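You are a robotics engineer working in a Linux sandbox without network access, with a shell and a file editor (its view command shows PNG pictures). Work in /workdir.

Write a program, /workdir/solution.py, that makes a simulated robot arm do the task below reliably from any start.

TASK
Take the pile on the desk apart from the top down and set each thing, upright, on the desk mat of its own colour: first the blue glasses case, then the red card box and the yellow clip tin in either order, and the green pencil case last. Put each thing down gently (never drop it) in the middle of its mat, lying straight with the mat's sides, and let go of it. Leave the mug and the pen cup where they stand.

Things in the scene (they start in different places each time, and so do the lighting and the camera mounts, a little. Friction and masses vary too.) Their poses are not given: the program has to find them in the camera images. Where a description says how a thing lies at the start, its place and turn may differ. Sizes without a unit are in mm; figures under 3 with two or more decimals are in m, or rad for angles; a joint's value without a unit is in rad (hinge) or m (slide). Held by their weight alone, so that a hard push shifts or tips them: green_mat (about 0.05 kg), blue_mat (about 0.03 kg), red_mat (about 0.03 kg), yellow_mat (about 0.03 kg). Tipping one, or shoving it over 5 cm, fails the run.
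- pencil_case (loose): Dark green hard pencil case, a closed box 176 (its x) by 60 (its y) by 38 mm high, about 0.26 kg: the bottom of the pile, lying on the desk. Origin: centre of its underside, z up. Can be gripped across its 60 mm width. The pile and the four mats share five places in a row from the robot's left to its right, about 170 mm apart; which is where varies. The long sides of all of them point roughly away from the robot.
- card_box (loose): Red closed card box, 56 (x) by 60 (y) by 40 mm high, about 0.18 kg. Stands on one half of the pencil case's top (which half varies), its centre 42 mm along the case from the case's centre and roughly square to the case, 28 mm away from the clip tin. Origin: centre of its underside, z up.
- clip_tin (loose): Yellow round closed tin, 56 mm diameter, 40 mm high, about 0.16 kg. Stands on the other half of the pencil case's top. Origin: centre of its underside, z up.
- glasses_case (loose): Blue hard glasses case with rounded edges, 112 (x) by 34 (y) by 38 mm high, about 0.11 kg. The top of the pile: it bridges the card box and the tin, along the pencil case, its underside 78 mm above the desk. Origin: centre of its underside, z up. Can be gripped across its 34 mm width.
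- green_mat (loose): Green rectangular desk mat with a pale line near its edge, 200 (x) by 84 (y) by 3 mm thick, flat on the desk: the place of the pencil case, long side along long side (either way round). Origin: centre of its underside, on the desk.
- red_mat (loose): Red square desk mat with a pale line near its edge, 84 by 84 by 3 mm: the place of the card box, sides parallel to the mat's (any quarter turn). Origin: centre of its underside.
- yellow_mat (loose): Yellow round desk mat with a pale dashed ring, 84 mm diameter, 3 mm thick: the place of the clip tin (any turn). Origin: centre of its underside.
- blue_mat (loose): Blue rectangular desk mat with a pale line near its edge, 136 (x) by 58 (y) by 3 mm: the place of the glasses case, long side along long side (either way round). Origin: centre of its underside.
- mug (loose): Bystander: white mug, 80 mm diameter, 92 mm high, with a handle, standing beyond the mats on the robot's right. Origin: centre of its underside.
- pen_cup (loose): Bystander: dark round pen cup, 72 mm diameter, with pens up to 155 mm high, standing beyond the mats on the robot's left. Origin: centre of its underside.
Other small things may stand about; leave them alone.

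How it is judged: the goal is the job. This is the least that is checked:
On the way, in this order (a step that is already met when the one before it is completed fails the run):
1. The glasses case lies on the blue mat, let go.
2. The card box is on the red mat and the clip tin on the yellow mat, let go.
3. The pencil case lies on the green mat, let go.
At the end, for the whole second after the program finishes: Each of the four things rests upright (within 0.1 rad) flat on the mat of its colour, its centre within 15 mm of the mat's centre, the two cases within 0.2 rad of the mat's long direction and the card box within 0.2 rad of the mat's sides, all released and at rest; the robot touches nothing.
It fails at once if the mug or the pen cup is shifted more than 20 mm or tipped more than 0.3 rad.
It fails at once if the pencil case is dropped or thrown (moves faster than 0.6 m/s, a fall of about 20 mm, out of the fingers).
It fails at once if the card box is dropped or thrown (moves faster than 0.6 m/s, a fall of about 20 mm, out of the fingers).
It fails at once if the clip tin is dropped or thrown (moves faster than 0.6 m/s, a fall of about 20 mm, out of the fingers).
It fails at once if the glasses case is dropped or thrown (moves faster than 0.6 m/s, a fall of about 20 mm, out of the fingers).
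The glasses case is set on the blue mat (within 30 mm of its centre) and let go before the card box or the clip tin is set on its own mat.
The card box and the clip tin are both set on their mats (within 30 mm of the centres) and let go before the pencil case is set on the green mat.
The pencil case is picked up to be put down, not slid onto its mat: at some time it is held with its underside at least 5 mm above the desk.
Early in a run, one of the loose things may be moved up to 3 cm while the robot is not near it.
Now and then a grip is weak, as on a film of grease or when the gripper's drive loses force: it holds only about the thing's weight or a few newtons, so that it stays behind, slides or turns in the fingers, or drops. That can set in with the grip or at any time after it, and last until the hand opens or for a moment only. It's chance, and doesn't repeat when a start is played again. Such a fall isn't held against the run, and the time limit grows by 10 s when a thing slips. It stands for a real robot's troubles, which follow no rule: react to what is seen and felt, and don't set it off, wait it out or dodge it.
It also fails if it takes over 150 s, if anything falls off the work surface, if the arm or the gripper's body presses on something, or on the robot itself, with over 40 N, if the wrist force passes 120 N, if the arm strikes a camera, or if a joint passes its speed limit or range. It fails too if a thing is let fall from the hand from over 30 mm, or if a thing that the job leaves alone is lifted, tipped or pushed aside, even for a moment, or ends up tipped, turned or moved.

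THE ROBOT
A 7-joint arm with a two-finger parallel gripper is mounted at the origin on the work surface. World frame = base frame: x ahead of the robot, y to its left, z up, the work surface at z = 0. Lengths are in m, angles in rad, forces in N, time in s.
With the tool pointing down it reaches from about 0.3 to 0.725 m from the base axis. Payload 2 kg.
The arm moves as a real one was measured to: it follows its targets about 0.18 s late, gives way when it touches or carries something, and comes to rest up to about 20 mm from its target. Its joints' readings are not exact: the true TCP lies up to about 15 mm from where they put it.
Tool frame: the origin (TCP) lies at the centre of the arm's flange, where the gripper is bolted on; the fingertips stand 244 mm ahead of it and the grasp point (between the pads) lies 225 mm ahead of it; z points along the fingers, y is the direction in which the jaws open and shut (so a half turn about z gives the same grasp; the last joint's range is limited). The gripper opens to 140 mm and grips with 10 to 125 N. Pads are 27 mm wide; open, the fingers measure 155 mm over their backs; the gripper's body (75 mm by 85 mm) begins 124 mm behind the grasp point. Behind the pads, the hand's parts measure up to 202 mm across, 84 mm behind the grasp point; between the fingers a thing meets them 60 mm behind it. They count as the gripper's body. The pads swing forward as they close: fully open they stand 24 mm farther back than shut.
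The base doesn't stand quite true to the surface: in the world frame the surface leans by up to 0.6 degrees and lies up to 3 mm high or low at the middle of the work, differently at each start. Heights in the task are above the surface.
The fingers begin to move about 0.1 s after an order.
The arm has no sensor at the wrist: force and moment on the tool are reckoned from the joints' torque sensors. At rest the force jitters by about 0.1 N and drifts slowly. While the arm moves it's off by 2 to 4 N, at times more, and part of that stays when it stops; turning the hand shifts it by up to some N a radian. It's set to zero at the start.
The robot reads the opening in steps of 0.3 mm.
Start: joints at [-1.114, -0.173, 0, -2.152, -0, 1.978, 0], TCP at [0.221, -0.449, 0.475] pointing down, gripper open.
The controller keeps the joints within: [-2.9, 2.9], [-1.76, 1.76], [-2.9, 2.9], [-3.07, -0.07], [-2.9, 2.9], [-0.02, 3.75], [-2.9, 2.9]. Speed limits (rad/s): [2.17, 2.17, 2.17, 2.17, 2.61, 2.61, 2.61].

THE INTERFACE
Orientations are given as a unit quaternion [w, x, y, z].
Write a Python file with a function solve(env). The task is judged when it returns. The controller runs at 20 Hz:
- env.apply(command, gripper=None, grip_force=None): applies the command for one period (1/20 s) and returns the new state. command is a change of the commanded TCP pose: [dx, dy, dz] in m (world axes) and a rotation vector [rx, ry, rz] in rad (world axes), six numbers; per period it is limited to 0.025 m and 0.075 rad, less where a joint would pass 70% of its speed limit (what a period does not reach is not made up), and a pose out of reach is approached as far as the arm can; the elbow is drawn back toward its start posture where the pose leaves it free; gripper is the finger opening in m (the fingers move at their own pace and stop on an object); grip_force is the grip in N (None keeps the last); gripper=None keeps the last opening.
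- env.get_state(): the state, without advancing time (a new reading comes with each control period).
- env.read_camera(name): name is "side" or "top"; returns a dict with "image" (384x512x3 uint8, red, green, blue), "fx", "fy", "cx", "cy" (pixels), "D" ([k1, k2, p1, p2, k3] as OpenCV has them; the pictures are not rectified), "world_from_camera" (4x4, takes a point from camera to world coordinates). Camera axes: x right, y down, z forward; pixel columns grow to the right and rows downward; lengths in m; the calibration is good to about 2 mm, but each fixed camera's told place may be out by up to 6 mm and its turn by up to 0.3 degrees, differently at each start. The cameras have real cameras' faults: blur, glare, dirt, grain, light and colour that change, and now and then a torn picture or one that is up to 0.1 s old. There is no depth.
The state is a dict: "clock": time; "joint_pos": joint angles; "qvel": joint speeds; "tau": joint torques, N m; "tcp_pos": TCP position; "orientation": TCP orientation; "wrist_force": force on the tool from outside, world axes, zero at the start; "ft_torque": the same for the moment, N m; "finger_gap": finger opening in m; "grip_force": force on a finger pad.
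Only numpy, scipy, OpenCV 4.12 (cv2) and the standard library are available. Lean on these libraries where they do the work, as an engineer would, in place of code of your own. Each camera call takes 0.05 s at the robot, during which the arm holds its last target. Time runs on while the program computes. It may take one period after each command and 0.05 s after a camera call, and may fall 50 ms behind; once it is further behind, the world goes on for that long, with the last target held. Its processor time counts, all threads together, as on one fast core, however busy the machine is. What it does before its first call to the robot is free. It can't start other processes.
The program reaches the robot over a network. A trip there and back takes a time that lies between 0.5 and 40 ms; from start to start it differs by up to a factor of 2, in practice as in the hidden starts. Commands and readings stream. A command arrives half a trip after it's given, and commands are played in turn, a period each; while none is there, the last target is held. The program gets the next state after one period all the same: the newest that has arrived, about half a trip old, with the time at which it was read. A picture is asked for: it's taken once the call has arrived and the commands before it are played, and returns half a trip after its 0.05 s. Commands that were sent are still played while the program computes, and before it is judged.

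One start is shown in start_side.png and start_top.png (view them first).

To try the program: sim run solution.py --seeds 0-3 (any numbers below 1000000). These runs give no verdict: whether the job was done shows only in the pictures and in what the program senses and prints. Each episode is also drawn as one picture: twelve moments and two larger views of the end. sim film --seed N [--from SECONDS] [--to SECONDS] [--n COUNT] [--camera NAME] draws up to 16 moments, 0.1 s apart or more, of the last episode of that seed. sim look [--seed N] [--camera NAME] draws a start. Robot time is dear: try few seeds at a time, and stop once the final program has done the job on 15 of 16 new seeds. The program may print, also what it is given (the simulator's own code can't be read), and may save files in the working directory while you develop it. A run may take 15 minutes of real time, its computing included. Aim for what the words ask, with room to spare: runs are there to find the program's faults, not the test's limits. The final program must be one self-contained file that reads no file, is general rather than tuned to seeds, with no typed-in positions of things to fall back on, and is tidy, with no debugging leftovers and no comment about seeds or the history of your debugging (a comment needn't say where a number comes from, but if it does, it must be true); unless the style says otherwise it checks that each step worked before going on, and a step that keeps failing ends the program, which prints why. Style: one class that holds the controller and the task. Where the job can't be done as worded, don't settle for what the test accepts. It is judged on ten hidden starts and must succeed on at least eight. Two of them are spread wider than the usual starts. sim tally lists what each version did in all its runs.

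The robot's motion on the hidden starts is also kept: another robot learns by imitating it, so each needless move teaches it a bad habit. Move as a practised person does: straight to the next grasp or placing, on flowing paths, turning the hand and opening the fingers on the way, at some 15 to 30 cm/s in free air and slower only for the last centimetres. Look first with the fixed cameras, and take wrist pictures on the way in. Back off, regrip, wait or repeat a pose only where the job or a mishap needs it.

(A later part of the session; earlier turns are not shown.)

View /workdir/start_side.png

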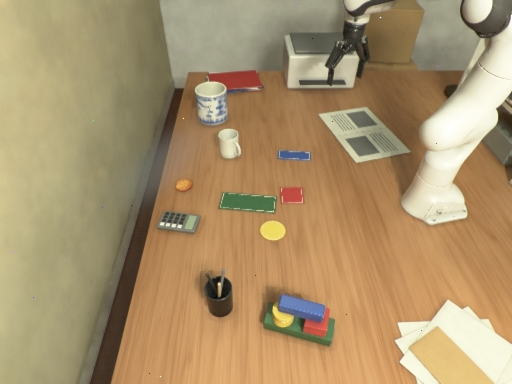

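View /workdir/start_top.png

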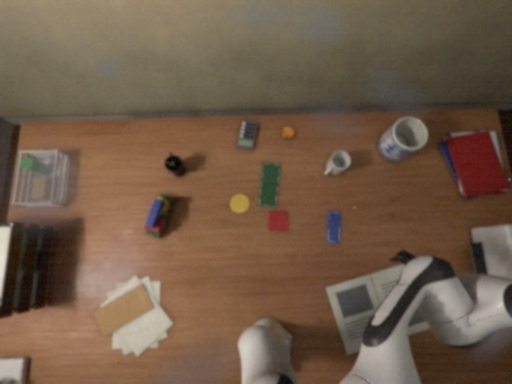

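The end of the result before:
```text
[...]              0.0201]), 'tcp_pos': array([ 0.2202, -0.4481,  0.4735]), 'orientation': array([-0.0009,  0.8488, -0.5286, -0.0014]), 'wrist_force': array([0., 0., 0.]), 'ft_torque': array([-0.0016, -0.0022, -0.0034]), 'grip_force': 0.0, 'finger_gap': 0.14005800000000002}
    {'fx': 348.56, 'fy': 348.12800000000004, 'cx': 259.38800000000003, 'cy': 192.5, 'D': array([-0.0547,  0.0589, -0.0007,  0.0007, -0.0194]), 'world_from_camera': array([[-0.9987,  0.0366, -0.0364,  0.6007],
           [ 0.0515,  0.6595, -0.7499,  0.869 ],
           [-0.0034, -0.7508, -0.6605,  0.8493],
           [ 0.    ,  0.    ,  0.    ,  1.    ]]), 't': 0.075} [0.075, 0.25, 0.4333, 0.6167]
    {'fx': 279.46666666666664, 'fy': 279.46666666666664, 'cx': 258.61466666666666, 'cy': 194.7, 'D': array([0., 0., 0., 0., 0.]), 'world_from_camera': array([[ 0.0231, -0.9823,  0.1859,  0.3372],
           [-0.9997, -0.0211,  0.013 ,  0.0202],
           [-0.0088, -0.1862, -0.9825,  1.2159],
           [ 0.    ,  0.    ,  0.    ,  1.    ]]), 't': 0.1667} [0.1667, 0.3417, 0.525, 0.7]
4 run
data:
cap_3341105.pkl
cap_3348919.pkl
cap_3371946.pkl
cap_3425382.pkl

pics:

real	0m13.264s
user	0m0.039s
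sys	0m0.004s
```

```bash
cd /workdir; cat > dev/show.py <<'E'
import pickle,glob,cv2,numpy as np
fs=sorted(glob.glob('data/cap_*.pkl'))
rows=[]
for f in fs:
    d=pickle.load(open(f,'rb'))
    rows.append(np.hstack([d['side'][0]['image'],d['top'][0]['image']]))
cv2.imwrite('pics/all.png',np.vstack(rows)[...,::-1])
rows=[]
for f in fs[:2]:
    d=pickle.load(open(f,'rb'))
    a=cv2.resize(d['side'][0]['image'][110:370,190:370],None,fx=3,fy=3,interpolation=cv2.INTER_CUBIC)
    b=cv2.resize(d['top'][0]['image'][130:286,130:390],None,fx=5,fy=5,interpolation=cv2.INTER_CUBIC)
    rows.append(np.hstack([a,b]))
cv2.imwrite('pics/zoom.png',np.vstack(rows)[...,::-1])
E
python3 dev/show.py
```

View /workdir/pics/all.png

View /workdir/pics/zoom.png

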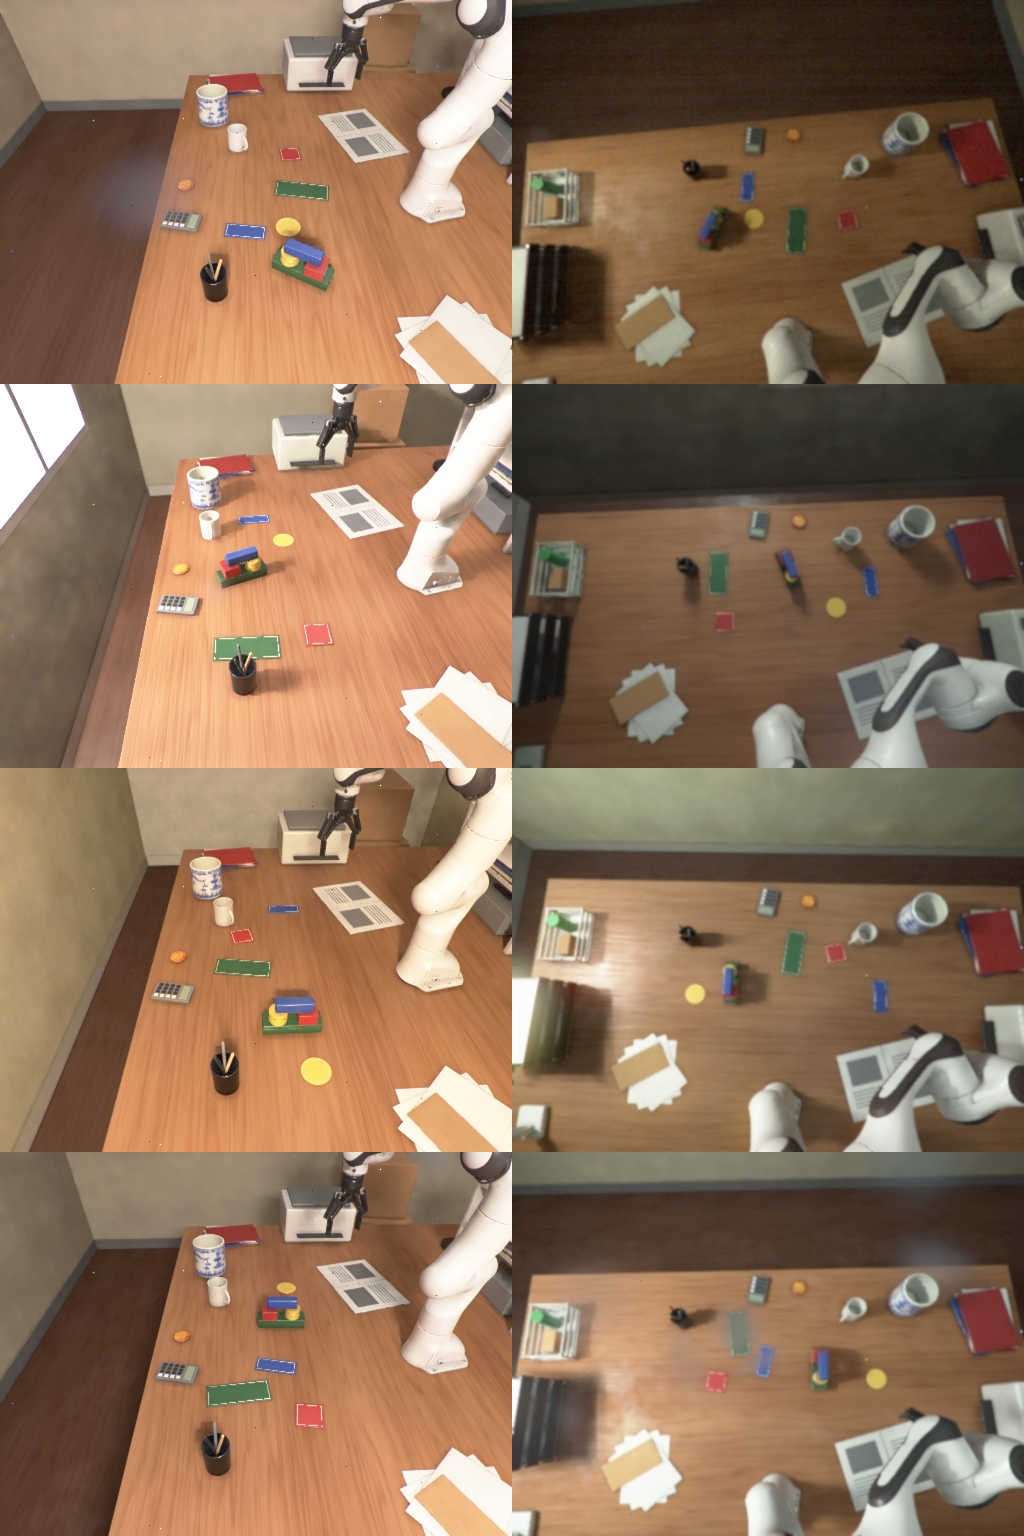

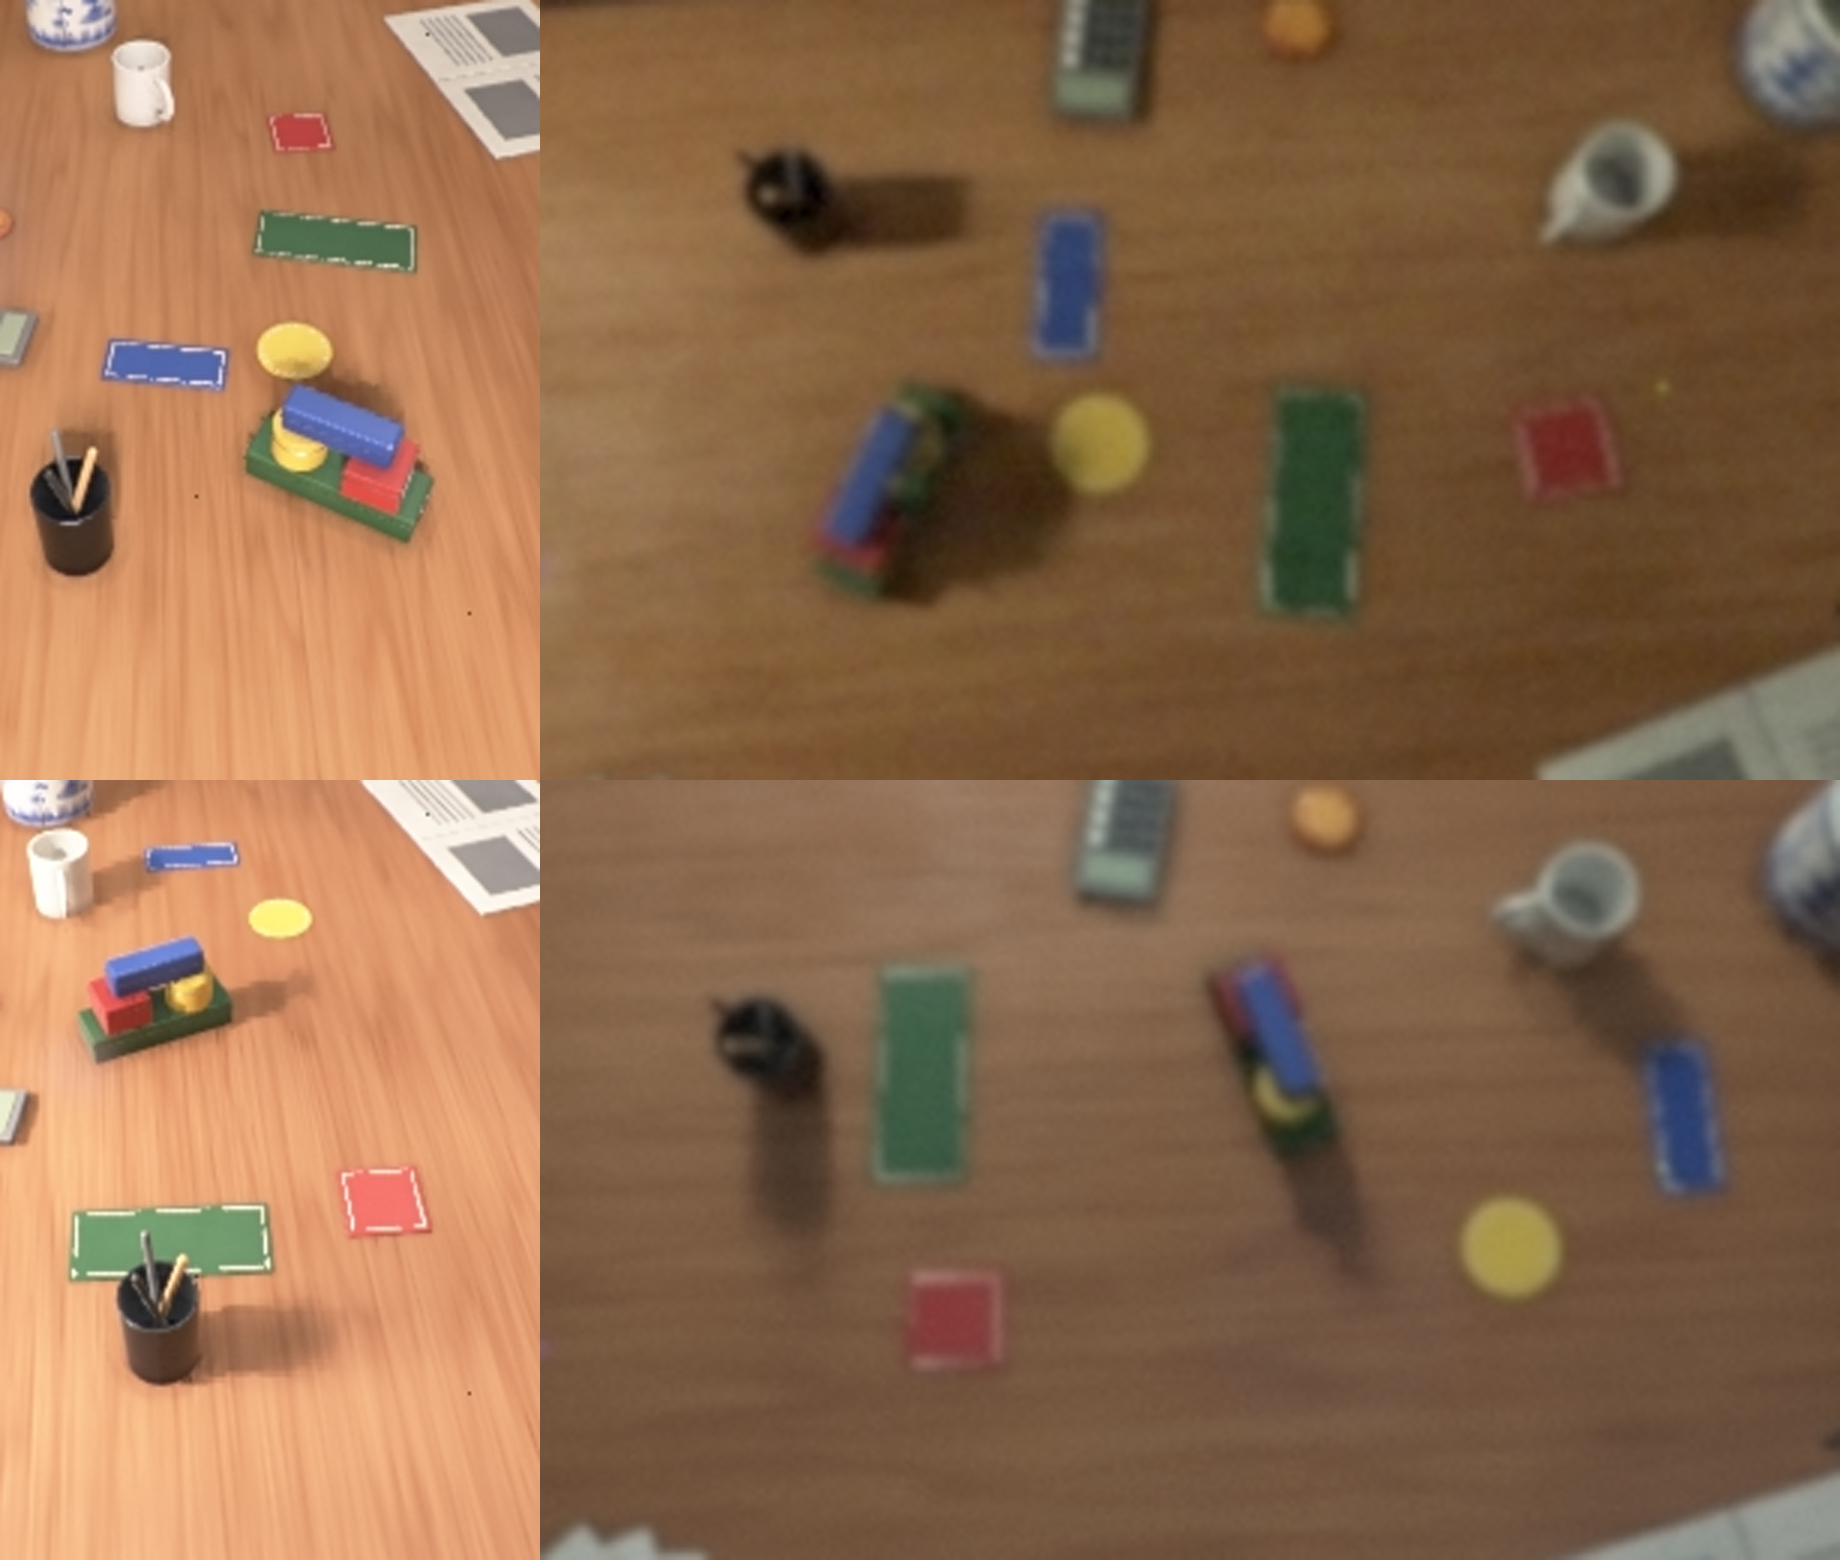

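```bash
cd /workdir; cat > dev/exp1.py <<'E'
import numpy as np, pickle
from scipy.spatial.transform import Rotation as Ro
def solve(env):
    log=[];pics=[]
    s=env.get_state()
    cmd=np.array([*s['tcp_pos'],-1.114])
    def snap(tag):
        for n in('side','top'):
            c=env.read_camera(n);c['state']=env.get_state();c['tag']=tag;c['name']=n;pics.append(c)
    def move(p,T,g=None,hold=12,f=None):
        nonlocal cmd
        a=cmd.copy();p=np.array(p,float);n=int(T*20)
        for i in range(1,n+hold+1):
            u=min(1,i/max(n,1));u=u**3*(10-15*u+6*u*u)
            q=a+(p-a)*u;d=q-cmd;cmd=q
            s=env.apply([*d[:3],0,0,d[3]],gripper=g,grip_force=f)
            log.append((cmd.copy(),s))
    snap('start')
    move([.5,-.3,.36,0],2,.09);snap('a')
    move([.5,-.3,.30,0],1,.14);snap('a')
    move([.5,-.3,.30,1.57],2,.14);snap('a')
    move([.5,-.3,.30,1.57],.5,.09);snap('a')
    move([.5,-.3,.30,1.57],.5,.04);snap('a')
    move([.5,-.3,.42,0],2,.09);snap('a')
    move([.48,-.17,.41,0],1,.09);snap('a')
    move([.5,0,.41,0],1.2,.09);snap('a')
    move([.45,.17,.33,0],1.5,.09);snap('a')
    move([.45,.34,.30,0],1.2,.09);snap('a')
    move([.45,.34,.30,1.57],2,.09);snap('a')
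    move([.45,.34,.30,1.57],.5,.14);snap('a')
    move([.45,.34,.30,.7],1.5,.06);snap('a')
    move([.45,.34,.30,0],1.5,.06);snap('a')
    for d in ([.003,0,0],[.003,0,0],[0,.003,0],[0,.003,0],[0,0,-.003],[0,0,-.003],[-.006,-.006,0]):
        move(cmd+[*d,0],.2,hold=10)
    move([.45,.34,.28,0],.5,0.0,hold=20);snap('a')
    f0=env.get_state()['wrist_force'][2]
    for i in range(100):
        move(cmd+[0,0,-.001,0],.05,hold=0)
        if log[-1][1]['wrist_force'][2]-f0>12:break
    move(cmd,.05);snap('touch')
    move(cmd+[0,0,.05,0],1)
    pickle.dump((log,pics),open('/workdir/data/exp1.pkl','wb'))
E
sim run dev/exp1.py --seeds 0
cat > dev/a1.py <<'E'
import pickle,numpy as np,cv2
from scipy.spatial.transform import Rotation as Ro
np.set_printoptions(precision=1,suppress=True,linewidth=200)
log,pics=pickle.load(open('data/exp1.pkl','rb'))
for i,(c,s) in enumerate(log):
    if i<55 and i%2==0 or i%6==0 or i>len(log)-80 and i%2==0:
        R=Ro.from_quat(np.roll(s['orientation'],-1));Rc=Ro.from_euler('z',c[3])*Ro.from_euler('x',np.pi)
        print(i,'%.2f'%s['clock'],c[:3]*1e3,(s['tcp_pos']-c[:3])*1e3,(R*Rc.inv()).as_rotvec()*1e3,s['wrist_force'],'%.1f %.1f'%(s['finger_gap']*1e3,s['grip_force']))
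T=[]
for p in pics:
    s=p['state'];R=Ro.from_quat(np.roll(s['orientation'],-1)).as_matrix();g=s['tcp_pos']+R[:,2]*.18
    W=np.linalg.inv(p['world_from_camera']);q=W[:3,:3]@g+W[:3,3];u=q[0]/q[2]*p['fx']+p['cx'];v=q[1]/q[2]*p['fy']+p['cy']
    T.append(cv2.resize(cv2.getRectSubPix(p['image'],(100,100),(round(u)+.5,round(v)+.5)),None,fx=3,fy=3,interpolation=cv2.INTER_CUBIC))
while len(T)%6:T.append(T[0]*0)
cv2.imwrite('pics/z.png',np.vstack([np.hstack(T[i:i+6]) for i in range(0,len(T),6)])[...,::-1])
E
python3 dev/a1.py
```

View /workdir/pics/z.png

```text
seed 0: ran (42.58 s, 0.08 s of it while the program computed)
  peaks (forces smoothed over 0.04 s; joint_speed as a share of its limit): {'wrist_N': 19.71, 'joint_speed': 0.55}
seed 0 drawn, picture: /workdir/pics/film_5_0.png
1 run
0 0.22 [ 220.3 -448.1  473.4] [-0. -0.  0.] [ 3.   1.5 -0.2] [-0.1 -0.1  0. ] 140.1 0.0
2 0.32 [ 221.3 -447.5  473. ] [-1.1 -0.6  0.4] [ 3.   1.5 -4.2] [-0.1 -0.4  0. ] 139.2 0.0
4 0.42 [ 224.7 -445.7  471.6] [-4.5 -2.4  1.8] [  3.1   1.5 -17.9] [-0.1 -0.6 -0.2] 115.5 0.0
6 0.52 [ 231.6 -442.1  468.9] [-11.2  -5.9   4.4] [  3.3   1.8 -44.8] [-0.6 -0.7 -0.5] 91.5 0.0
8 0.62 [ 242.3 -436.4  464.5] [-20.1 -10.3   8. ] [  4.4   3.  -83.1] [-0.9 -0.7 -0.5] 90.1 0.0
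10 0.72 [ 257.1 -428.6  458.5] [-29.3 -14.8  12.2] [   6.6    5.6 -122.9] [-1.1  0.8 -1.8] 90.1 0.0
12 0.82 [ 275.5 -418.8  451. ] [-37.7 -19.1  16.3] [   6.4    7.8 -159.2] [-1.8  0.9  0.9] 90.1 0.0
14 0.92 [ 297.2 -407.3  442.2] [-44.9 -23.   19.8] [   4.5    9.6 -191.2] [-1.4 -0.7 -0.5] 90.1 0.0
16 1.02 [ 321.4 -394.6  432.4] [-50.7 -26.1  22.5] [   2.    11.3 -217.7] [-1.9 -0.1 -0.1] 90.1 0.0
18 1.12 [ 347. -381.  422.] [-54.8 -28.   24.2] [  -0.5   12.6 -237.1] [-2.8  0.2 -0.8] 90.1 0.0
20 1.22 [ 373.2 -367.1  411.4] [-57.  -28.7  25.1] [  -2.7   13.1 -248.4] [-1.1  0.1 -1. ] 90.1 0.0
22 1.32 [ 398.9 -353.5  401. ] [-57.5 -27.8  24.9] [  -4.    12.3 -251.2] [-2.8  1.  -1.3] 90.1 0.0
24 1.42 [ 423.  -340.8  391.2] [-56.8 -24.7  22.7] [  -4.    10.3 -245.4] [-3.3  0.2 -1. ] 90.1 0.0
26 1.52 [ 444.7 -329.3  382.4] [-54.8 -20.1  19.4] [  -1.8    8.1 -231.4] [-3.6  0.3  0.2] 90.1 0.0
28 1.62 [ 463.2 -319.5  374.9] [-50.5 -15.2  16.3] [   2.7    5.4 -210.1] [-2.8 -0.4  0.1] 90.1 0.0
30 1.72 [ 477.9 -311.7  369. ] [-44.1 -10.6  13.3] [   7.9    2.6 -182.7] [-2.8  0.7 -1.7] 90.1 0.0
32 1.82 [ 488.7 -306.   364.6] [-36.3  -6.4  10.1] [  10.3    2.2 -150.2] [-3.2 -0.  -1.2] 90.1 0.0
34 1.92 [ 495.5 -302.4  361.8] [-27.7  -2.4   6.3] [  11.7    2.8 -115.8] [-3.2  0.1 -0.9] 90.1 0.0
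36 2.02 [ 498.9 -300.6  360.4] [-19.3   1.    2.5] [ 13.1   3.8 -82.9] [-5.  -0.1 -0.9] 90.1 0.0
38 2.12 [ 500. -300.  360.] [-12.2   3.6  -0.8] [ 14.5   4.5 -55.2] [-5.1 -0.9 -1.3] 90.1 0.0
40 2.22 [ 500. -300.  360.] [-7.4  5.1 -2.8] [ 16.    4.7 -36.9] [-6.3 -1.  -1.4] 90.1 0.0
42 2.32 [ 500. -300.  360.] [-5.1  5.6 -3.4] [ 16.7   4.  -28.1] [-4.8 -0.8 -0.5] 90.1 0.0
44 2.42 [ 500. -300.  360.] [-4.6  5.3 -3.1] [ 15.9   3.3 -24.7] [-5.4 -1.2 -1.5] 90.1 0.0
46 2.52 [ 500. -300.  360.] [-4.6  4.7 -2.8] [ 14.6   3.1 -23.3] [-4.6 -1.7 -1.4] 90.1 0.0
48 2.62 [ 500. -300.  360.] [-4.7  4.3 -2.7] [ 13.5   3.4 -22.7] [-4.  -1.2 -0.8] 90.1 0.0
50 2.72 [ 500. -300.  360.] [-4.7  4.2 -2.7] [ 12.6   4.  -22.2] [-4.5 -1.2 -1.4] 90.1 0.0
52 3.00 [ 500.  -300.   359.9] [-4.5  4.4 -2.8] [ 10.5   5.5 -21.1] [-4.  -1.3 -0.9] 90.1 0.0
54 3.10 [ 500.  -300.   358.4] [-4.5  4.4 -1.3] [ 10.3   5.6 -21. ] [-3.6 -1.1 -1. ] 91.0 0.0
60 3.40 [ 500.  -300.   335.6] [-4.1  3.9 19.1] [  9.1   6.5 -20.8] [-6.1 -0.9  0.4] 140.1 0.0
66 3.70 [ 500.  -300.   306.2] [-0.7  0.2 28.9] [  9.7   1.6 -17.3] [-5.6 -1.9  6.1] 140.1 1.8
72 4.00 [ 500. -300.  300.] [-3.1 -6.5 33.9] [ -0.5  -8.7 -19.3] [-8.  -3.8 14.3] 140.1 7.1
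78 4.30 [ 500. -300.  300.] [-0.2  0.3  0.1] [13.5  5.6 -7.2] [-6.1 -3.   9.6] 140.1 7.8
84 4.78 [ 500. -300.  300.] [ 0.3  0.1 -0.3] [ 9.7  6.4 -6.4] [-5.3 -1.9  0.6] 140.1 0.7
90 5.08 [ 500. -300.  300.] [ 0.5  0.3 -0.3] [  8.6   7.  -68.6] [-5.4 -2.   1.8] 140.1 1.1
96 5.38 [ 500. -300.  300.] [ 1.   0.8 -0.1] [   7.3    6.  -214. ] [-4.7 -0.7  0.7] 140.1 0.1
102 5.68 [ 500. -300.  300.] [ 1.1  0.9 -0.1] [   7.3    6.3 -327.2] [-6.4 -4.2 -1.5] 140.1 0.0
108 5.98 [ 500. -300.  300.] [1.2 1.1 0.1] [  12.1    4.1 -343.2] [-6.1 -2.7 -0.3] 140.1 0.0
114 6.28 [ 500. -300.  300.] [ 0.8  0.7 -0.2] [  13.     3.6 -251.4] [-5.2 -5.9 -1. ] 140.1 0.0
120 6.58 [ 500. -300.  300.] [ 1.   1.1 -0.3] [  12.9    3.  -109.2] [-4.7 -6.1 -0.7] 140.1 0.0
126 6.88 [ 500. -300.  300.] [ 1.   1.1 -0.3] [ 13.    2.6 -31.5] [-4.5 -6.2 -1.2] 140.1 0.0
132 7.18 [ 500. -300.  300.] [ 0.9  1.  -0.4] [ 12.9   2.7 -22.8] [-4.7 -6.5 -0.7] 140.1 0.0
138 7.67 [ 500. -300.  300.] [ 0.9  1.  -0.8] [  9.4   5.5 -20.3] [-2.5 -7.  -1.6] 139.2 0.0
144 7.97 [ 500. -300.  300.] [ 0.7  0.8 -1. ] [  7.1   7.3 -19.2] [-3.2 -7.3 -1. ] 90.1 0.0
150 8.27 [ 500. -300.  300.] [ 0.7  0.9 -1.3] [  4.3   9.4 -17.8] [-4.  -7.2 -0.2] 90.1 0.0
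156 8.57 [ 500. -300.  300.] [ 0.7  0.8 -1.5] [  1.8  11.3 -16.5] [-3.8 -7.   0.1] 90.1 0.0
162 9.05 [ 500. -300.  300.] [ 0.6  0.7 -1.6] [ -0.5  13.  -15.4] [-4.7 -7.8 -0.8] 65.6 0.0
168 9.35 [ 500. -300.  300.] [ 0.6  0.7 -1.8] [ -2.4  14.3 -14.5] [-3.7 -7.4  0.1] 39.9 0.0
174 9.65 [ 500. -300.  300.] [ 0.6  0.7 -1.9] [ -3.8  15.4 -13.8] [-4.3 -8.1 -0.4] 39.9 0.0
180 10.13 [ 500. -300.  300.] [ 0.6  0.7 -2. ] [ -3.8  15.7 -13.4] [-4.1 -8.4  0.1] 39.9 0.0
186 10.43 [ 500.  -300.   304.9] [ 0.5  0.5 -6.9] [-2.4 15.4 47.4] [-3.9 -8.1 -0.1] 88.4 0.0
192 10.73 [ 500.  -300.   323.7] [ -0.6  -1.4 -24.4] [  2.1  10.5 213.9] [-5.2 -7.  -1.6] 90.1 0.0
198 11.03 [ 500.  -300.   354.4] [  0.   -0.7 -34.9] [ -5.3   4.8 328.3] [-5.5 -5.7 -1.6] 90.1 0.0
204 11.33 [ 500. -300.  387.] [  0.3  -0.2 -32.9] [ -8.7   4.8 342.2] [-6.4 -4.  -0.6] 90.1 0.0
210 11.63 [ 500.  -300.   410.5] [  0.2  -0.2 -24.4] [-11.2   3.6 249.3] [-6.  -3.5 -0. ] 90.1 0.0
216 11.93 [ 500.  -300.   419.5] [  0.1  -0.6 -13.3] [-12.2   1.4 107.1] [-4.2 -1.2 -0.5] 90.1 0.0
222 12.23 [ 500. -300.  420.] [ 0.3 -0.9 -8.6] [-12.    0.4  30.2] [-5.1 -1.1 -0.9] 90.1 0.0
228 12.53 [ 500. -300.  420.] [ 0.2 -0.9 -8.6] [-11.8   0.6  23. ] [-5.5 -0.4 -0.7] 90.1 0.0
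234 13.02 [ 499.5 -296.5  419.7] [ 0.8 -4.4 -8.4] [-11.8   0.6  22.4] [-5.1 -0.4 -0.6] 90.1 0.0
240 13.32 [ 491.9 -247.1  415.9] [ 10.2 -48.   -4.4] [-9.5  2.  18.7] [-6.2 -2.9  0.7] 90.1 0.0
246 13.62 [ 482.1 -183.5  411. ] [ 19.2 -52.7  -2.6] [ 5.  19.9 18.4] [-5.1 -2.2 -2.2] 90.1 0.0
252 13.92 [ 480. -170.  410.] [10.7 -6.7 -2.6] [ 1.3 23.2 24.2] [-5.8 -1.8 -1.2] 90.1 0.0
258 14.22 [ 480. -170.  410.] [ 5.4 -1.1 -3.6] [-0.7 21.4 23.6] [-5.4 -1.4 -0.3] 90.1 0.0
264 14.71 [ 480.  -169.9  410. ] [ 5.  -2.1 -3.8] [-0.6 21.2 21.7] [-5.2 -1.8 -1.1] 90.1 0.0
270 15.01 [ 483.  -144.1  410. ] [  2.1 -27.   -4. ] [-0.5 21.6 20.6] [-5.4 -1.8 -0.6] 90.1 0.0
276 15.31 [491.6 -71.8 410. ] [  0.5 -62.8  -5.3] [ 1.2 23.5 17.4] [-4.8 -3.3 -1. ] 90.1 0.0
282 15.61 [498.7 -11.  410. ] [  3.1 -41.3  -4.3] [-2.7 21.7 22.2] [-3.7  0.4  0.8] 90.1 0.0
288 15.91 [500.   0. 410.] [ 4.4 -2.9 -4. ] [-7.1 19.5 25. ] [-5.7  0.5 -0.8] 90.1 0.0
294 16.21 [500.   0. 410.] [ 4.5 -1.  -4. ] [-7.  19.3 21.9] [-5.1 -1.5 -0.6] 90.1 0.0
300 16.69 [500.    0.1 410. ] [ 4.4 -1.6 -3.7] [-4.8 18.8 21.2] [-5.5 -0.8 -0.7] 90.1 0.0
306 16.99 [495.7  14.7 403.1] [  8.7 -15.2   3. ] [-4.2 18.7 20.6] [-4.3 -2.7 -0.4] 90.1 0.0
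312 17.29 [481.2  64.  379.9] [ 18.4 -42.   15.3] [-5.2 18.2 19.3] [-4.7 -2.1 -0.7] 90.1 0.0
318 17.59 [463.1 125.5 350.9] [ 19.1 -45.6  19.1] [-7.4 15.3 20.8] [-6.2 -0.9 -1.4] 90.1 0.0
324 17.89 [451.8 164.  332.8] [  7.5 -24.6  13.2] [-10.2   8.7  22.6] [-3.5 -0.  -1.4] 90.1 0.0
330 18.19 [450. 170. 330.] [ 0.3 -3.   1.5] [-6.1 11.2 21.1] [-6.4 -2.  -1.3] 90.1 0.0
336 18.49 [450. 170. 330.] [ 0.1 -1.3  0. ] [-4.8 12.  19.2] [-4.  -2.5  0.1] 90.1 0.0
342 18.98 [450.  170.1 330. ] [ 0.2 -1.7  0.3] [-2.9 12.2 18.5] [-4.2 -2.7 -0.6] 90.1 0.0
348 19.27 [450.  195.9 325.4] [ -0.4 -25.6   4.7] [-2.2 11.6 17.1] [-4.  -2.1 -1. ] 90.1 0.0
354 19.57 [450.  268.2 312.7] [ -7.  -63.1  10.9] [ 4.3  8.2 10.6] [-4.3 -1.9  0.7] 90.1 0.0
360 19.88 [450.  329.  301.9] [-10.5 -48.    9.6] [ 3.9  6.9 12.7] [-6.  -0.3 -0.8] 90.1 0.0
366 20.18 [450. 340. 300.] [-8.5 -8.5 -1. ] [ 9.3 11.  15.1] [-4.6 -0.4 -0.4] 90.1 0.0
372 20.48 [450. 340. 300.] [-4.3 -4.  -3.3] [10.7 10.5 11.8] [-3.  -1.4 -0.9] 90.1 0.0
378 20.96 [450. 340. 300.] [-3.8 -4.  -3.4] [ 5.4  6.3 11.5] [-4.9 -1.  -0.6] 90.1 0.0
384 21.26 [450. 340. 300.] [-3.7 -4.  -3.5] [  3.5   5.2 -51.9] [-5.1 -0.9  0.4] 90.1 0.0
390 21.56 [450. 340. 300.] [-4.8 -2.3 -3.6] [   2.1    4.7 -212.1] [-4.5 -2.  -2.8] 90.1 0.0
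396 21.86 [450. 340. 300.] [-4.7 -2.4 -3.5] [   2.     4.7 -325.7] [-6.1 -4.5 -0.8] 90.1 0.0
402 22.16 [450. 340. 300.] [-4.7 -2.3 -3.4] [   2.5    5.1 -341. ] [-6.4 -5.3 -0.7] 90.1 0.0
408 22.46 [450. 340. 300.] [-4.6 -2.4 -3.1] [   5.5    6.8 -250.2] [-5.1 -6.2 -0.1] 90.1 0.0
414 22.76 [450. 340. 300.] [-4.7 -2.3 -3. ] [   6.7    6.8 -108.7] [-4.6 -6.3  0.6] 90.1 0.0
420 23.06 [450. 340. 300.] [-4.7 -2.3 -3. ] [  7.    6.5 -30.9] [-4.4 -9.2 -0. ] 90.1 0.0
426 23.36 [450. 340. 300.] [-4.5 -2.6 -3.1] [  5.7   5.8 -22.4] [-4.4 -7.5 -0.8] 90.1 0.0
432 23.84 [450. 340. 300.] [-4.6 -2.5 -3.6] [  1.5   3.6 -19.8] [-4.5 -8.3 -0.7] 91.0 0.0
438 24.14 [450. 340. 300.] [-4.4 -2.7 -3.8] [ -0.9   2.2 -18.8] [-3.4 -7.7 -1.6] 140.1 0.0
444 24.44 [450. 340. 300.] [-4.5 -2.6 -4. ] [ -3.6   0.6 -17.5] [-3.8 -8.8  0.1] 140.1 0.0
450 24.74 [450. 340. 300.] [-4.3 -2.7 -4.1] [ -5.9  -1.1 -16.3] [-5.6 -6.8 -0.1] 140.1 0.0
456 25.23 [450. 340. 300.] [-4.2 -2.7 -4.1] [-8.1 -2.7 15.3] [-5.1 -7.2 -1.4] 115.5 0.0
462 25.53 [450. 340. 300.] [-2.9 -4.3 -4.3] [ -6.    0.1 172.5] [-5.1 -7.9  0.1] 60.0 0.0
468 25.83 [450. 340. 300.] [-2.9 -4.  -4.4] [ -6.9  -0.  259.2] [-4.9 -6.1 -0.3] 60.0 0.0
474 26.13 [450. 340. 300.] [-3.2 -3.5 -4.4] [ -7.9  -0.9 206.9] [-5.4 -6.1 -1. ] 60.0 0.0
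480 26.43 [450. 340. 300.] [-3.  -3.7 -4.4] [-7.9 -1.6 76.1] [-6.4 -5.8 -0.1] 60.0 0.0
486 26.73 [450. 340. 300.] [-2.6 -4.1 -4.3] [-7.2 -1.3 26.7] [-6.2 -5.  -1.5] 60.0 0.0
492 27.03 [450. 340. 300.] [-2.6 -4.1 -4.3] [-7.1 -1.2 23.3] [-6.  -5.2 -1. ] 60.0 0.0
498 27.52 [450. 340. 300.] [-2.6 -4.1 -4.3] [-7.1 -1.2 46.8] [-5.8 -4.8 -1. ] 60.0 0.0
504 27.82 [450. 340. 300.] [-2.5 -4.2 -4.3] [ -7.   -0.7 148.2] [-6.4 -3.9 -1.2] 60.0 0.0
510 28.12 [450. 340. 300.] [-2.7 -3.9 -4.3] [ -7.8  -0.9 213.7] [-6.6 -2.4 -0.2] 60.0 0.0
516 28.42 [450. 340. 300.] [-2.9 -3.7 -4.3] [ -8.5  -1.7 171.3] [-6.1 -2.1 -0.9] 60.0 0.0
522 28.72 [450. 340. 300.] [-2.8 -3.8 -4.2] [-8.5 -2.3 66.1] [-3.8 -0.9 -0.9] 60.0 0.0
528 29.02 [450. 340. 300.] [-2.7 -3.9 -4.2] [-8.3 -2.4 26.4] [-5.4 -1.5 -0.2] 60.0 0.0
534 29.32 [450. 340. 300.] [-2.7 -3.9 -4.2] [-8.3 -2.4 23.4] [-5.3 -2.  -0.6] 60.0 0.0
540 29.81 [453. 340. 300.] [-5.6 -3.9 -4.1] [-8.1 -2.7 22.9] [-5.5 -0.9 -0.9] 60.0 0.0
546 30.11 [453. 340. 300.] [-4.8 -3.2 -2.7] [-6.2 -5.3 22.9] [-4.8 -2.  -0.3] 60.0 0.0
552 30.41 [455.7 340.  300. ] [-7.4 -3.3 -2.7] [-6.2 -5.3 22.7] [-4.3 -1.6 -0.4] 60.0 0.0
558 30.71 [456. 340. 300.] [-5.3 -4.  -2.1] [-4.9 -7.2 19.2] [-4.9 -1.1  0.9] 60.0 0.0
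564 31.01 [456.  340.3 300. ] [-4.6 -4.5 -2.5] [-5.  -7.1 18.2] [-5.1 -1.5  0.8] 60.0 0.0
570 31.31 [456. 343. 300.] [-4.7 -5.7 -2.2] [-3.8 -7.7 20.2] [-3.9 -1.2 -1.2] 60.0 0.0
576 31.61 [456. 343. 300.] [-4.6 -4.1 -2.5] [-3.1 -7.6 21.6] [-5.4 -1.5 -0.3] 60.0 0.0
582 31.91 [456. 346. 300.] [-4.4 -7.  -2.5] [-2.5 -7.5 21. ] [-4.2 -2.  -0.2] 60.0 0.0
588 32.21 [456. 346. 300.] [-4.6 -4.2 -2.5] [-1.  -8.1 21.2] [-5.3 -1.6 -0.2] 60.0 0.0
594 32.51 [456.  346.  297.3] [-4.4 -4.2  0. ] [-1.  -7.8 20.8] [-5.3 -1.4 -0.7] 60.0 0.0
600 32.81 [456. 346. 297.] [-4.5 -4.3 -1.9] [-3.1 -4.5 20.7] [-6.1 -1.6  0.6] 60.0 0.0
606 33.11 [456.  346.  296.7] [-4.5 -4.3 -2.3] [-3.5 -3.5 20.6] [-6.6 -1.2  0.9] 60.0 0.0
612 33.41 [456. 346. 294.] [-4.5 -4.3 -0.6] [-4.3 -2.  20.5] [-4.6 -1.3  0.3] 60.0 0.0
618 33.71 [456. 346. 294.] [-4.6 -4.4 -2.3] [-6.   0.6 20.4] [-5.  -1.1 -1.3] 60.0 0.0
624 34.01 [450. 340. 294.] [ 1.5  1.5 -2.2] [-5.7  0.6 20.1] [-5.3 -1.3 -0.8] 60.0 0.0
630 34.31 [450. 340. 294.] [ 2.2  0.6 -2.2] [-5.7  0.6 18.1] [-4.8 -1.2 -0.4] 60.0 0.0
636 34.61 [450.  340.  291.7] [2.1 0.8 0.1] [-5.5  0.7 18.4] [-4.8 -1.3  0.2] 59.1 0.0
642 34.91 [450.  340.  280.1] [ 1.1 -0.   8.7] [-8.5  5.  18.3] [-4.7 -1.8 -0.3] 0.0 0.0
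648 35.21 [450. 340. 280.] [ 0.8 -0.3 -0.8] [-11.2   8.3  18.4] [-5.5 -1.2 -0.9] 0.0 0.0
654 35.51 [450. 340. 280.] [ 0.8 -0.2 -1.3] [-11.1   8.4  18.4] [-5.3 -2.4 -0.5] 0.0 0.0
660 35.81 [450. 340. 280.] [ 0.8 -0.2 -1.3] [-11.    8.5  18.4] [-5.6 -2.5 -0.4] 0.0 0.0
666 36.29 [450. 340. 277.] [ 0.8 -0.3  1.7] [-10.9   8.5  18.4] [-5.5 -2.4 -0.1] 0.0 0.0
672 36.59 [450. 340. 271.] [ 0.9 -0.2  5.4] [-10.    7.4  18.4] [-5.3 -1.2  0.4] 0.0 0.0
678 36.89 [450. 340. 265.] [ 0.9 -0.2  4.6] [-10.4   7.7  18.4] [-3.5 -0.8  0.3] 0.0 0.0
682 37.09 [450. 340. 261.] [ 1.  -0.1  4.5] [-10.5   7.7  18.5] [-4.8 -1.4  0.2] 0.0 0.0
684 37.19 [450. 340. 259.] [ 1.  -0.1  4.6] [-10.5   7.6  18.5] [-4.2 -2.7  0.4] 0.0 0.0
686 37.29 [450. 340. 257.] [ 1.  -0.1  4.6] [-10.6   7.6  18.5] [-4.9 -2.  -0.2] 0.0 0.0
688 37.39 [450. 340. 255.] [ 1.  -0.1  4.6] [-10.6   7.5  18.5] [-4.7 -2.2  0.4] 0.0 0.0
690 37.49 [450. 340. 253.] [ 1.  -0.1  4.6] [-10.6   7.5  18.6] [-4.4 -1.9 -0. ] 0.0 0.0
692 37.59 [450. 340. 251.] [ 1.  -0.1  4.6] [-10.6   7.5  18.6] [-4.5 -2.  -0.9] 0.0 0.0
694 37.69 [450. 340. 249.] [ 1.  -0.1  4.6] [-10.7   7.4  18.6] [-6.5 -2.1  0.1] 0.0 0.0
696 37.79 [450. 340. 247.] [ 1.  -0.1  4.6] [-10.7   7.4  18.6] [-5.1 -1.5 -0.2] 0.0 0.0
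698 37.89 [450. 340. 245.] [ 1.  -0.1  4.6] [-10.7   7.4  18.6] [-5.2 -1.8  0.1] 0.0 0.0
700 37.99 [450. 340. 243.] [ 1.  -0.1  5.4] [-10.5   7.1  18.7] [-5.  -0.7  0.8] -0.0 0.4
702 38.09 [450. 340. 241.] [ 1.  -0.1  7.4] [-10.4   6.9  18.7] [-6.5 -1.7  3.9] -0.0 2.7
704 38.19 [450. 340. 239.] [ 1.  -0.1  9.4] [-10.4   6.9  18.7] [-6.1 -2.5  3.9] -0.0 2.3
706 38.29 [450. 340. 237.] [ 0.9 -0.1 11.3] [-10.3   6.8  18.7] [-6.2 -2.8  5.8] 0.0 3.4
708 38.39 [450. 340. 235.] [ 0.9 -0.1 13.3] [-10.2   6.8  18.7] [-6.5 -3.2  7.3] 0.0 4.0
710 38.49 [450. 340. 233.] [ 0.9 -0.1 15.3] [-10.2   6.7  18.7] [-6.8 -3.5  8.8] 0.0 4.8
712 38.59 [450. 340. 231.] [ 0.9 -0.1 17.2] [-10.1   6.7  18.7] [-7.2 -3.8 10.3] 0.0 5.6
714 38.69 [450. 340. 229.] [ 0.8 -0.2 19.2] [-10.1   6.6  18.7] [-7.7 -3.8 11.7] 0.0 6.3
716 38.79 [450. 340. 228.] [ 0.8 -0.2 20.2] [-10.    6.6  18.7] [-8.  -4.4 13.1] 0.0 7.1
718 38.89 [450. 340. 228.] [ 0.8 -0.2 20.1] [-10.    6.5  18.7] [-8.2 -4.6 14.3] 0.0 7.6
720 38.99 [450. 340. 228.] [ 0.8 -0.2 20.1] [-10.    6.5  18.7] [-8.2 -4.4 14.3] 0.0 7.6
722 39.09 [450. 340. 228.] [ 0.8 -0.2 20.1] [-10.    6.5  18.6] [-8.3 -4.3 14.3] 0.0 7.6
724 39.19 [450. 340. 228.] [ 0.8 -0.2 20.1] [-9.9  6.5 18.6] [-8.3 -4.3 14.3] 0.0 7.6
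726 39.29 [450. 340. 228.] [ 0.8 -0.2 20.1] [-9.9  6.6 18.6] [-8.3 -4.3 14.3] 0.0 7.6
728 39.39 [450. 340. 228.] [ 0.8 -0.2 20.1] [-9.9  6.6 18.6] [-8.3 -4.1 14.3] 0.0 7.6
730 39.67 [450.  340.  228.4] [ 0.8 -0.2 19.7] [-9.9  6.6 18.6] [-8.3 -4.2 14.5] 0.0 7.6
732 39.77 [450.  340.  230.9] [ 0.8 -0.2 17.2] [-9.9  6.6 18.6] [-8.3 -4.2 14.5] 0.0 7.6
734 39.88 [450.  340.  236.2] [ 0.8 -0.2 12. ] [-9.9  6.6 18.6] [-8.3 -4.1 14.5] 0.0 7.6
736 39.98 [450.  340.  243.9] [ 0.8 -0.2  4.3] [-9.8  6.5 18.6] [-7.8 -3.9 12. ] 0.0 6.5
738 40.08 [450. 340. 253.] [ 0.8 -0.2 -4.7] [-9.7  6.3 18.6] [-7.2 -3.2  7.5] 0.0 4.4
740 40.17 [450.  340.  262.1] [  0.9  -0.2 -13.7] [-9.5  6.2 18.5] [-6.1 -2.5  2.7] 0.0 1.8
742 40.27 [450.  340.  269.8] [  0.9  -0.2 -21.1] [-9.2  5.7 18.5] [-4.7 -1.7 -0.8] -0.0 0.0
744 40.38 [450.  340.  275.1] [  1.2   0.1 -23.9] [-6.5  2.3 18.6] [-4.4 -0.8 -0.3] -0.0 0.0
746 40.48 [450.  340.  277.6] [  1.5   0.4 -20.9] [-2.1 -3.3 18.6] [-4.4 -1.1 -1.5] -0.0 0.0
748 40.58 [450. 340. 278.] [  1.5   0.4 -15. ] [ 0.2 -6.1 18.6] [-4.2  0.6 -0.3] -0.0 0.0
750 40.67 [450. 340. 278.] [ 1.3  0.3 -9.7] [ 1.6 -7.7 18.6] [-5.  -1.7  0.7] -0.0 0.0
752 40.77 [450. 340. 278.] [ 1.2  0.3 -7.1] [ 2.5 -8.6 18.6] [-5.4 -1.  -1.3] -0.0 0.0
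754 40.88 [450. 340. 278.] [ 1.2  0.3 -6.8] [ 2.5 -8.7 18.6] [-6.2 -0.2 -1. ] -0.0 0.0
756 40.98 [450. 340. 278.] [ 1.2  0.2 -6.8] [ 2.3 -8.3 18.5] [-6.2 -0.3 -0.6] -0.0 0.0
758 41.08 [450. 340. 278.] [ 1.2  0.2 -6.8] [ 2.2 -8.3 18.5] [-6.2 -0.2 -0.7] -0.0 0.0
760 41.17 [450. 340. 278.] [ 1.2  0.2 -6.8] [ 2.2 -8.2 18.5] [-5.9 -0.3 -0.8] -0.0 0.0
```

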